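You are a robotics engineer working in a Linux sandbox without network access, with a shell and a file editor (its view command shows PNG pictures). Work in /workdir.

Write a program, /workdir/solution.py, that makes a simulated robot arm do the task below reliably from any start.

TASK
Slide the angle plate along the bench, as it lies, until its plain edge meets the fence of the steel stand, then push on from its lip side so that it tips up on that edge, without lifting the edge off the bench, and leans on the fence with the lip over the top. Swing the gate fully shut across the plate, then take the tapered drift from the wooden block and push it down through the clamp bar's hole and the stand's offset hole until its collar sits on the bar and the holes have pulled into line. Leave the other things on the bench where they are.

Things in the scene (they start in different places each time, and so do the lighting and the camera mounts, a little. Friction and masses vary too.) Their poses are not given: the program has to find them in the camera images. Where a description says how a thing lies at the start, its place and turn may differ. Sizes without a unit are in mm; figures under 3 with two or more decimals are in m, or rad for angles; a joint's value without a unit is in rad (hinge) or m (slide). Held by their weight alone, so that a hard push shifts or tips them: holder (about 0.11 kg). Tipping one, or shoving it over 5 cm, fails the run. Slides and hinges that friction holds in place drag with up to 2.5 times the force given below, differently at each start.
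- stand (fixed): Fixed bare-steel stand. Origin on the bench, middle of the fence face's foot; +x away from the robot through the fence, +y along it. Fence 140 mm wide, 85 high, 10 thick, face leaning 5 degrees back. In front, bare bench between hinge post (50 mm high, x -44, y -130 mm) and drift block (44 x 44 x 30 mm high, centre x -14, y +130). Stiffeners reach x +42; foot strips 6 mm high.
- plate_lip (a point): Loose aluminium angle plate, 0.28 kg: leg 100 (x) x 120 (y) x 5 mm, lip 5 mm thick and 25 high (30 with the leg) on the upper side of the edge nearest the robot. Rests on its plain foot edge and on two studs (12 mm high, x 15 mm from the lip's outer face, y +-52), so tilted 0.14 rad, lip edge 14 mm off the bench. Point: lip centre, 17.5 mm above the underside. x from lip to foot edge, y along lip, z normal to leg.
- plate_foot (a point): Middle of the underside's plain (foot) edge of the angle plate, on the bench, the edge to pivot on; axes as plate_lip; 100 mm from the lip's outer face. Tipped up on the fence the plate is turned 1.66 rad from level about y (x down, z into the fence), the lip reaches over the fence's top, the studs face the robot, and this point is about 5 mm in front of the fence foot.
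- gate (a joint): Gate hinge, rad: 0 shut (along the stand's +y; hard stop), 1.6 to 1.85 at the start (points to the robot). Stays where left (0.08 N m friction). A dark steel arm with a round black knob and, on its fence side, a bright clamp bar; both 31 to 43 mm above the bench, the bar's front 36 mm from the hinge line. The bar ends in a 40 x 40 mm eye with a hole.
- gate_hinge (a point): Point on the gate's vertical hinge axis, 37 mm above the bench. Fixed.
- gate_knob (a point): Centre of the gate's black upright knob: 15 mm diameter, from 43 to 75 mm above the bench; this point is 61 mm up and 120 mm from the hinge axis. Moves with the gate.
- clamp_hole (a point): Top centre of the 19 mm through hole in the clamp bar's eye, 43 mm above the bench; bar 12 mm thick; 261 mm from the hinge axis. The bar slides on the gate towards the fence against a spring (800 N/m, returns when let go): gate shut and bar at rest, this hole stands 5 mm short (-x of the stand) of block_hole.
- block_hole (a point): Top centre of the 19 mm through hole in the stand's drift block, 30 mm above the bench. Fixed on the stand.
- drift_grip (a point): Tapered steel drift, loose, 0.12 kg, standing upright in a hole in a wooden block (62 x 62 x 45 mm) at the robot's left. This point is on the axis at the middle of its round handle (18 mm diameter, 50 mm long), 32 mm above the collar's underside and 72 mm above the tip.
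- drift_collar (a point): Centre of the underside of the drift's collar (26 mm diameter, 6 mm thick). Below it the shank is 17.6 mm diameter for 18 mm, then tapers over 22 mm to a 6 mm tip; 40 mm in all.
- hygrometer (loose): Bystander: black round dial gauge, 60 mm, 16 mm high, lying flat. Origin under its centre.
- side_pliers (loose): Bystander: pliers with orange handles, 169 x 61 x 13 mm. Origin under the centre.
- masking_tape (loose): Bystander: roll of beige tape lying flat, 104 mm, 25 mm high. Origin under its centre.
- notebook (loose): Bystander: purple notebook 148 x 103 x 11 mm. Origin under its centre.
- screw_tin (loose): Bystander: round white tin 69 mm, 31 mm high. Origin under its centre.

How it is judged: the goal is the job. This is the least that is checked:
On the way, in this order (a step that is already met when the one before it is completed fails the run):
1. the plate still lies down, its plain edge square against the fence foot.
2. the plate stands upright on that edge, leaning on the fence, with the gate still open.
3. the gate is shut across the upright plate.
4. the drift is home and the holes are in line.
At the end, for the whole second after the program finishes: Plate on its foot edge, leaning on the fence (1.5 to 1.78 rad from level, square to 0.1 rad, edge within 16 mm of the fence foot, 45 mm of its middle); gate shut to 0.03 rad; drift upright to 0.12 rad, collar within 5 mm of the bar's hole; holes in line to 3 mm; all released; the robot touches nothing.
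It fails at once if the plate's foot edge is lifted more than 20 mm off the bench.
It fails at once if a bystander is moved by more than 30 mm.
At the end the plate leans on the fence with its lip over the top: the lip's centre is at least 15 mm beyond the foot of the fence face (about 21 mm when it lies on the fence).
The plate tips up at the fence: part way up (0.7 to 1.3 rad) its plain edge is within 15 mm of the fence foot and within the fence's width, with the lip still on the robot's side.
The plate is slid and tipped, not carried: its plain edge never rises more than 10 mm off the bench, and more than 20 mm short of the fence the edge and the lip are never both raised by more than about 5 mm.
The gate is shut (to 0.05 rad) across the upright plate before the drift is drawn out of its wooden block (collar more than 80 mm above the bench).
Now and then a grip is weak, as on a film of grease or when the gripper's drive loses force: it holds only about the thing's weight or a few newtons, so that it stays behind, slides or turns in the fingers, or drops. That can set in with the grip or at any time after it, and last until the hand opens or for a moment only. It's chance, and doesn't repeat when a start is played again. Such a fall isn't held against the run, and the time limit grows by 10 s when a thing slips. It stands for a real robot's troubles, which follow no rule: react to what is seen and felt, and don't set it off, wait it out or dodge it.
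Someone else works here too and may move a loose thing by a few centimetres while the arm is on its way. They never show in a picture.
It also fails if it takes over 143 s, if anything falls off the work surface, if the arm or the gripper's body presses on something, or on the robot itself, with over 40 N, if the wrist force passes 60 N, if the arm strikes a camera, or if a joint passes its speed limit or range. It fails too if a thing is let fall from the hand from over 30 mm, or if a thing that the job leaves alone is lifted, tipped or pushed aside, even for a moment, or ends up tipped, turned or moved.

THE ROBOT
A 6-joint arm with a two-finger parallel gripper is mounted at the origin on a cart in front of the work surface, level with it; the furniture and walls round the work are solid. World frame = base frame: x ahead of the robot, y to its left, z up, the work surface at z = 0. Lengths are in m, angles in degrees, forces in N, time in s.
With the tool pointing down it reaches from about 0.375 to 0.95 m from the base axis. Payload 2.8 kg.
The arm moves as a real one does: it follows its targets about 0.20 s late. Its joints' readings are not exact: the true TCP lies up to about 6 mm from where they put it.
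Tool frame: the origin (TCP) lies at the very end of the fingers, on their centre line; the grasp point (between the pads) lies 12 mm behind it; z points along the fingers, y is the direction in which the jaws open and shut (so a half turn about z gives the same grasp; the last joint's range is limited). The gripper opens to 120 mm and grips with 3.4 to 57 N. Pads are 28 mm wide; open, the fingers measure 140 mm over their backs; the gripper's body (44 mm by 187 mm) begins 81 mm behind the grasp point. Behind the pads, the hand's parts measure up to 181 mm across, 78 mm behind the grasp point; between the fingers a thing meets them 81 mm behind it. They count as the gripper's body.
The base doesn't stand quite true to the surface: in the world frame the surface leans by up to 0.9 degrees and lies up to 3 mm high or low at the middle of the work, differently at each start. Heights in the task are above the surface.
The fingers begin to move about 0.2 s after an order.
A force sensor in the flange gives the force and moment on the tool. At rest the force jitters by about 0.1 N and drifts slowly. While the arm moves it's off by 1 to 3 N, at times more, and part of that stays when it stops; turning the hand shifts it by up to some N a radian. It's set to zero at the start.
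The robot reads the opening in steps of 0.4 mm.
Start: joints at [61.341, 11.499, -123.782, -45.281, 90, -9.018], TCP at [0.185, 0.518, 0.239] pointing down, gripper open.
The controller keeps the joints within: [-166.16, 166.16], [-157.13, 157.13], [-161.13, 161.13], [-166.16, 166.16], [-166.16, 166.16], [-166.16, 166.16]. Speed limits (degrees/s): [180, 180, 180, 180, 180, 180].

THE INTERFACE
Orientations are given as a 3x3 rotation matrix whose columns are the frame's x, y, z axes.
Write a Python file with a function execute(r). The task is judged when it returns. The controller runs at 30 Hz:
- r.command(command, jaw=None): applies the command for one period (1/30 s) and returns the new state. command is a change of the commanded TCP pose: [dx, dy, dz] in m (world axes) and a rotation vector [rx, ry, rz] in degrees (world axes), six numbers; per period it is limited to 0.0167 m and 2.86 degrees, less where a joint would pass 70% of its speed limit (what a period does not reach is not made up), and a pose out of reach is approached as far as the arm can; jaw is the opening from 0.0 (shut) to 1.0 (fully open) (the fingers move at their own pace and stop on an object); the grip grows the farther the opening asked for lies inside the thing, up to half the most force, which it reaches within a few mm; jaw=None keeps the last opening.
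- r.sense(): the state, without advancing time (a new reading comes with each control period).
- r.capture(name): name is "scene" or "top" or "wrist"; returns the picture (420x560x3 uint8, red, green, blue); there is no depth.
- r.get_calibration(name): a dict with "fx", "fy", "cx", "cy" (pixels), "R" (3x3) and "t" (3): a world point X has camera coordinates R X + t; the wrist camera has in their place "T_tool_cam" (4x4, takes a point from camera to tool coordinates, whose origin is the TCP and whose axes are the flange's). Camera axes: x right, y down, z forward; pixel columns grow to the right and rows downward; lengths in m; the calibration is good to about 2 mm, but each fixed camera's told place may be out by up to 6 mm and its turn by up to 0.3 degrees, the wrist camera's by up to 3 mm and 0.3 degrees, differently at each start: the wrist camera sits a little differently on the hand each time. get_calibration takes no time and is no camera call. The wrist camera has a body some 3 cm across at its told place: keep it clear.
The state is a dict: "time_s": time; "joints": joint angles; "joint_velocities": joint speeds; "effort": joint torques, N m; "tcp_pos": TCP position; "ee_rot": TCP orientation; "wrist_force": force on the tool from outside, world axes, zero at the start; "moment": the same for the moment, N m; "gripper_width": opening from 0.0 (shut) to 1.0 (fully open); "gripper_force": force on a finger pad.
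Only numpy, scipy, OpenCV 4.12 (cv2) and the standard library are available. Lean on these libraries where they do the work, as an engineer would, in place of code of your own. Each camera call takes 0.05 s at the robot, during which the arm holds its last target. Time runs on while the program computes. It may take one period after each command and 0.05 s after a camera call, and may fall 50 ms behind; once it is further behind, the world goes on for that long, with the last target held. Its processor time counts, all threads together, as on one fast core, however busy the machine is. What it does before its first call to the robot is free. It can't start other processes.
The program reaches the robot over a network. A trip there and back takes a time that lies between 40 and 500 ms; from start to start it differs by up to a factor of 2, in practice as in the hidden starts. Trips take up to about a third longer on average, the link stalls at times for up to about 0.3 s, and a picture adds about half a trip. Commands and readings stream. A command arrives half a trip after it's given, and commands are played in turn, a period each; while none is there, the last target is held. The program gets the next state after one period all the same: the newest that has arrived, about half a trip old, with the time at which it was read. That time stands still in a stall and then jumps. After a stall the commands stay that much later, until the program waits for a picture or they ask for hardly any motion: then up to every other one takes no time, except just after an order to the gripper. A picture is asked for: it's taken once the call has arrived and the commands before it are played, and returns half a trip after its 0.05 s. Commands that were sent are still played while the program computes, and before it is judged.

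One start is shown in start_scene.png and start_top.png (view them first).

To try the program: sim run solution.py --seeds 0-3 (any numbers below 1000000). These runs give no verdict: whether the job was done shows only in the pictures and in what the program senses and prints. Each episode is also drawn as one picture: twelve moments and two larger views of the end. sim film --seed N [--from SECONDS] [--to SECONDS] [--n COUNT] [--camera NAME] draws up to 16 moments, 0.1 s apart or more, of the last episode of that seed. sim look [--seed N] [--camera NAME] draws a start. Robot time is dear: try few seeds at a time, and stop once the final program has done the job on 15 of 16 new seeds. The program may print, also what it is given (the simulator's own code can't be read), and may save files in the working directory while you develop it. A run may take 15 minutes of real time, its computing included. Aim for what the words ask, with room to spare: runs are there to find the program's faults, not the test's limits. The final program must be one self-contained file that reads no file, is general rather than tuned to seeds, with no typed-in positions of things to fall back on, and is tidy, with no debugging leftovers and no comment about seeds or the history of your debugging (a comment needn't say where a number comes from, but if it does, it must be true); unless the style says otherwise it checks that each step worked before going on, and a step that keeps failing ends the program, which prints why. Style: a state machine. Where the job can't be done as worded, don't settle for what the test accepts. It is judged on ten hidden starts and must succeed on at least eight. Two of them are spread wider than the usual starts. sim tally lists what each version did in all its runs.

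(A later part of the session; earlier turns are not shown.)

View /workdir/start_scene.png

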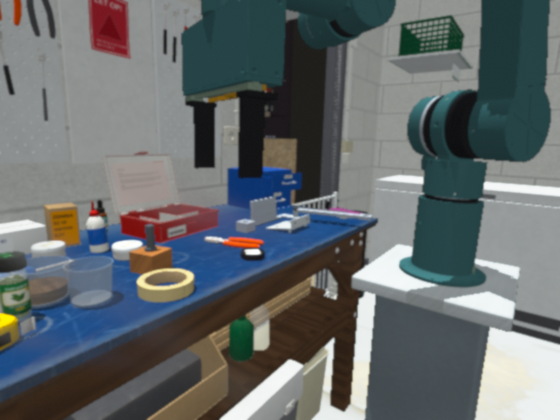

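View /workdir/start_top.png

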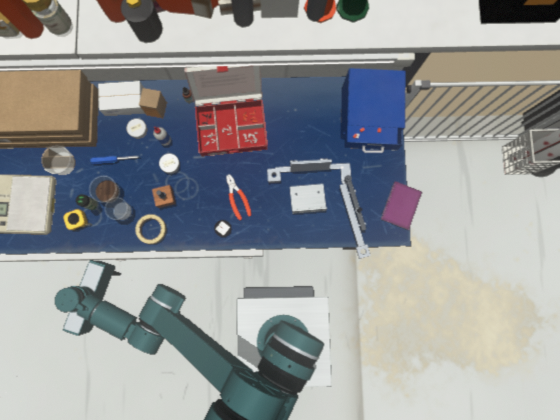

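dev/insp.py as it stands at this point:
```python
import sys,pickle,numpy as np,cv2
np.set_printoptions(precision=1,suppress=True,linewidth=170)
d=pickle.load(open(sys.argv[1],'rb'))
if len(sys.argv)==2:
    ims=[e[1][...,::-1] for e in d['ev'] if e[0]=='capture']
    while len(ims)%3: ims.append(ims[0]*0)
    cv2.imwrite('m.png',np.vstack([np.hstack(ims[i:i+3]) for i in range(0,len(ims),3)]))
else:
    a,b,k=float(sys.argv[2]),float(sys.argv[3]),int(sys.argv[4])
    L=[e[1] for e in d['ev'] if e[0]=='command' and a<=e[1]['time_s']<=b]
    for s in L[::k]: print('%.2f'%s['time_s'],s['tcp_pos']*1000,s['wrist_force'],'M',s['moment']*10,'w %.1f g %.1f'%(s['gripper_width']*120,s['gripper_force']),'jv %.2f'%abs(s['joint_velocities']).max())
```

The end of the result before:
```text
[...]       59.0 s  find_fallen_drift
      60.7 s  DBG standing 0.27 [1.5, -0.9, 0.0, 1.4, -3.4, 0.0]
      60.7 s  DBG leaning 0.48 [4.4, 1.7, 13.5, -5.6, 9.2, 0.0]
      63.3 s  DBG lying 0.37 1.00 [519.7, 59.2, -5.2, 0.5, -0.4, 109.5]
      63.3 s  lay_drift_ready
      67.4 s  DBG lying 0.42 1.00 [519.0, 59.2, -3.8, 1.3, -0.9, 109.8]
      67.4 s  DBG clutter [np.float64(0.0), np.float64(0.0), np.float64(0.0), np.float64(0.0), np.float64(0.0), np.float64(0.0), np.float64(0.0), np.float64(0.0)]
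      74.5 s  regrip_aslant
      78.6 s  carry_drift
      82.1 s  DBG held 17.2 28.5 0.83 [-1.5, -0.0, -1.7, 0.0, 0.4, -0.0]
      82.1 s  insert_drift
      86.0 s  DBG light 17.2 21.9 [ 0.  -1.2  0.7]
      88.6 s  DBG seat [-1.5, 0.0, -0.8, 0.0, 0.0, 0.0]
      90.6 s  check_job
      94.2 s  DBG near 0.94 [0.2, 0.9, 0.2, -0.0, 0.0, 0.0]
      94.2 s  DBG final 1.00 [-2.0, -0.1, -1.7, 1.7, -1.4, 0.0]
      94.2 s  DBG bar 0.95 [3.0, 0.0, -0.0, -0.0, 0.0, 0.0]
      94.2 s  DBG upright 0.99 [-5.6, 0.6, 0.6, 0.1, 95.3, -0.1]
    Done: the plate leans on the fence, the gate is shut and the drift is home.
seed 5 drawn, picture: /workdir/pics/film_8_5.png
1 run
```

```bash
cd /workdir; python3 dev/insp.py data/run_41648.pkl; sim film --seed 5 --from 56 --to 92 --n 16 --camera scene; python3 dev/insp.py data/run_41648.pkl 69 90 12
```

View /workdir/m.png

```text
picture: /workdir/pics/part_0_5.png
69.07 [529.   30.8  30.5] [-1.1 -0.5  1. ] M [-0.7  0.8 -0.2] w 40.0 g 0.0 jv 8.64
69.45 [529.3  30.8  13.6] [-1.  -1.7  0.2] M [-0.8  0.4  0.1] w 40.0 g 0.0 jv 7.45
69.87 [529.   30.8   0.5] [-0.6 -1.8  1.1] M [-1.2  0.7  0.1] w 40.0 g 0.0 jv 1.89
70.27 [529.2  30.8  -0.4] [-1.1 -1.3  1.3] M [-1.   0.9  0.1] w 17.6 g 28.5 jv 0.13
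70.66 [529.2  30.8  -0.4] [-1.  -1.2  1.8] M [-0.9  1.   0. ] w 17.6 g 28.5 jv 0.24
71.07 [529.6  30.7   2.2] [-2.6 -0.6 -1.8] M [-0.7  1.5 -0.3] w 17.6 g 28.5 jv 10.51
71.47 [531.3  30.7  44.3] [-0.7 -0.5 -0.5] M [-0.6  0.5 -0.1] w 17.6 g 28.5 jv 20.25
71.87 [529.2  30.9  69. ] [ 0.3 -1.2 -0.6] M [-0.8 -0.2  0.3] w 17.6 g 28.5 jv 3.15
72.23 [503.4  -3.9  68. ] [0.1 0.2 0.4] M [-0.7  0.4 -0. ] w 17.6 g 28.5 jv 20.97
72.63 [452.3 -78.2  66. ] [-2.5 -0.4  0.2] M [-0.4  0.8 -0.1] w 17.6 g 28.5 jv 27.70
73.02 [ 417.4 -130.6   67.4] [-0.5 -0.8 -0.5] M [-0.7  0.2  0. ] w 17.6 g 28.5 jv 9.85
73.46 [ 412.  -136.1   65.2] [ 0.4 -0.8 -0.4] M [-0.7 -0.2  0.4] w 17.6 g 28.5 jv 0.42
73.79 [ 411.7 -136.2   64.9] [ 0.  -0.3 -0.5] M [-0.3  0.2  0.1] w 17.6 g 28.5 jv 0.63
74.25 [ 408.7 -134.6   46.6] [ 0.2 -1.1 -0.9] M [-0.6  0.8  0.4] w 17.6 g 28.5 jv 17.70
74.60 [ 409.6 -135.1   20.6] [-0.4 -0.1  0.1] M [-0.3  0.5 -0. ] w 17.6 g 28.5 jv 17.41
75.07 [ 411.4 -136.2    2.5] [-0.2 -0.7 -0.8] M [-0.5  0.4  0.2] w 17.6 g 28.5 jv 1.34
75.44 [ 411.9 -136.4    2.2] [-0.3  0.2  0.2] M [ 0.3  0.2 -0.3] w 31.8 g 0.0 jv 0.17
75.83 [ 410.  -134.5   -0.5] [-0.2  0.1  0.7] M [-0.7  0.4  0.2] w 32.1 g 0.0 jv 33.30
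76.26 [ 410.2 -134.2    3.6] [ 0.1 -2.4  0.6] M [-4.7  0.2  0.5] w 32.1 g 0.0 jv 63.45
76.67 [ 411.  -133.1    5.8] [-0.7 -2.8  0.8] M [-6.1  0.8  1. ] w 32.1 g 0.0 jv 1.51
77.03 [ 412.6 -134.1    6.3] [-0.2 -2.3  0.1] M [-5.9  0.4  0.7] w 32.1 g 0.0 jv 0.14
77.47 [ 413.1 -134.     6.1] [-2.1 -3.2  7.4] M [0.4 2.7 2.6] w 17.2 g 28.5 jv 0.16
77.85 [ 412.6 -133.2    6.1] [ 1.2 -4.   5.4] M [-3.  -2.1 -0.5] w 17.2 g 28.5 jv 8.49
78.22 [ 413.6 -134.9   40. ] [-1.  -3.2 -1. ] M [-7.6  0.8  0.9] w 17.2 g 28.5 jv 26.66
78.67 [ 410.1 -131.5   92.3] [-0.2 -2.7 -0.7] M [-7.3  0.6  1. ] w 17.2 g 28.5 jv 28.84
79.07 [ 410.6 -132.   130.4] [-0.  -3.3 -0.3] M [-7.5  0.6  1. ] w 17.2 g 28.5 jv 6.63
79.47 [ 419.  -131.6  135.8] [-1.4 -3.  -0.5] M [-7.2  1.5  1.3] w 17.2 g 28.5 jv 26.81
79.87 [ 441.5 -115.5  139.5] [-1.  -2.1  0.6] M [-4.   1.2  0.6] w 17.2 g 28.5 jv 37.64
80.20 [461.8 -92.9 136.6] [-0.8 -0.1 -0.5] M [-0.1  0.4  0.2] w 17.2 g 28.5 jv 51.41
80.64 [501.1 -64.3 139.1] [-0.4  0.1 -0.5] M [ 5.  -1.2 -0.1] w 17.2 g 28.5 jv 51.86
81.07 [532.2 -39.  139. ] [-0.5  2.8 -2.7] M [ 9.5 -2.2 -1.1] w 17.2 g 28.5 jv 51.56
81.42 [549.9 -24.9 139.5] [ 0.1  2.7 -3.5] M [11.1 -3.  -0.9] w 17.2 g 28.5 jv 38.62
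82.34 [555.8 -20.1 139. ] [ 0.   1.4 -3.7] M [11.2 -2.9 -0.5] w 17.2 g 28.5 jv 0.26
82.77 [555.9 -20.1 139. ] [-0.1  1.5 -3.2] M [11.2 -2.9 -0.5] w 17.2 g 28.5 jv 0.33
83.15 [556.5 -19.9 128.8] [ 0.5  2.8 -3.4] M [11.4 -2.8 -0.9] w 17.2 g 28.5 jv 7.38
83.57 [557.7 -19.1 107.3] [ 0.5  1.8 -3.9] M [11.8 -3.  -0.2] w 17.2 g 28.5 jv 4.17
83.93 [556.9 -18.9  98.5] [ 0.8  2.4 -3.5] M [11.4 -3.  -0.7] w 17.2 g 28.5 jv 1.62
84.35 [555.8 -19.2  91.3] [ 0.7  2.3 -3.3] M [10.9 -3.3 -0.2] w 17.2 g 21.7 jv 2.73
84.72 [559.2 -18.7  87.6] [-1.5  1.3 -2.1] M [ 8.2 -0.7 -2.9] w 17.2 g 21.9 jv 0.84
85.12 [559.7 -18.6  83.4] [-1.5  0.6 -3. ] M [ 8.2  0.1 -3.6] w 17.2 g 22.0 jv 2.23
85.56 [560.2 -18.6  75.6] [-1.7  0.6 -2.3] M [ 7.1  0.2 -4. ] w 17.2 g 22.0 jv 2.38
85.97 [560.5 -18.7  70.4] [-0.2  0.3 -2.8] M [ 6.6 -1.8 -1.4] w 17.2 g 21.9 jv 0.71
86.37 [560.4 -19.1  69.5] [ 0.4  0.2 -2.7] M [ 6.7 -2.1 -0.8] w 17.2 g 21.8 jv 0.12
86.77 [560.3 -19.2  69.1] [ 0.6  0.4 -2.8] M [ 6.6 -3.   0.1] w 17.2 g 21.8 jv 0.69
87.17 [560.3 -19.2  68.4] [ 1.2  0.2 -2.8] M [ 6.8 -3.1  0.2] w 17.2 g 21.8 jv 0.28
87.57 [560.3 -19.3  67.9] [ 0.6 -0.1 -1.3] M [ 4.4 -2.1 -0.4] w 17.2 g 21.8 jv 0.23
87.94 [560.5 -19.4  67.7] [-1.1 -0.6  1.5] M [-2.2  0.3 -2.5] w 17.2 g 21.8 jv 0.35
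88.36 [560.8 -19.6  67.5] [-2.3 -1.2  5. ] M [-8.   2.8 -4.7] w 17.2 g 21.9 jv 0.31
88.78 [561.  -19.8  67.4] [-2.5 -0.5  6.8] M [-11.9   4.   -5.9] w 17.2 g 21.9 jv 0.29
89.17 [561.2 -19.8  67.4] [-2.6 -0.3  7.8] M [-13.5   4.6  -6.1] w 17.2 g 21.9 jv 0.12
89.58 [559.3 -18.5  64.8] [-0.5  2.7 -3.1] M [ 9.9 -2.4 -1.4] w 42.2 g 0.0 jv 3.47
89.94 [559.8 -18.8  65.6] [ 0.7  2.2 -2.8] M [ 9.3 -3.  -0.4] w 50.1 g 0.0 jv 0.86
```

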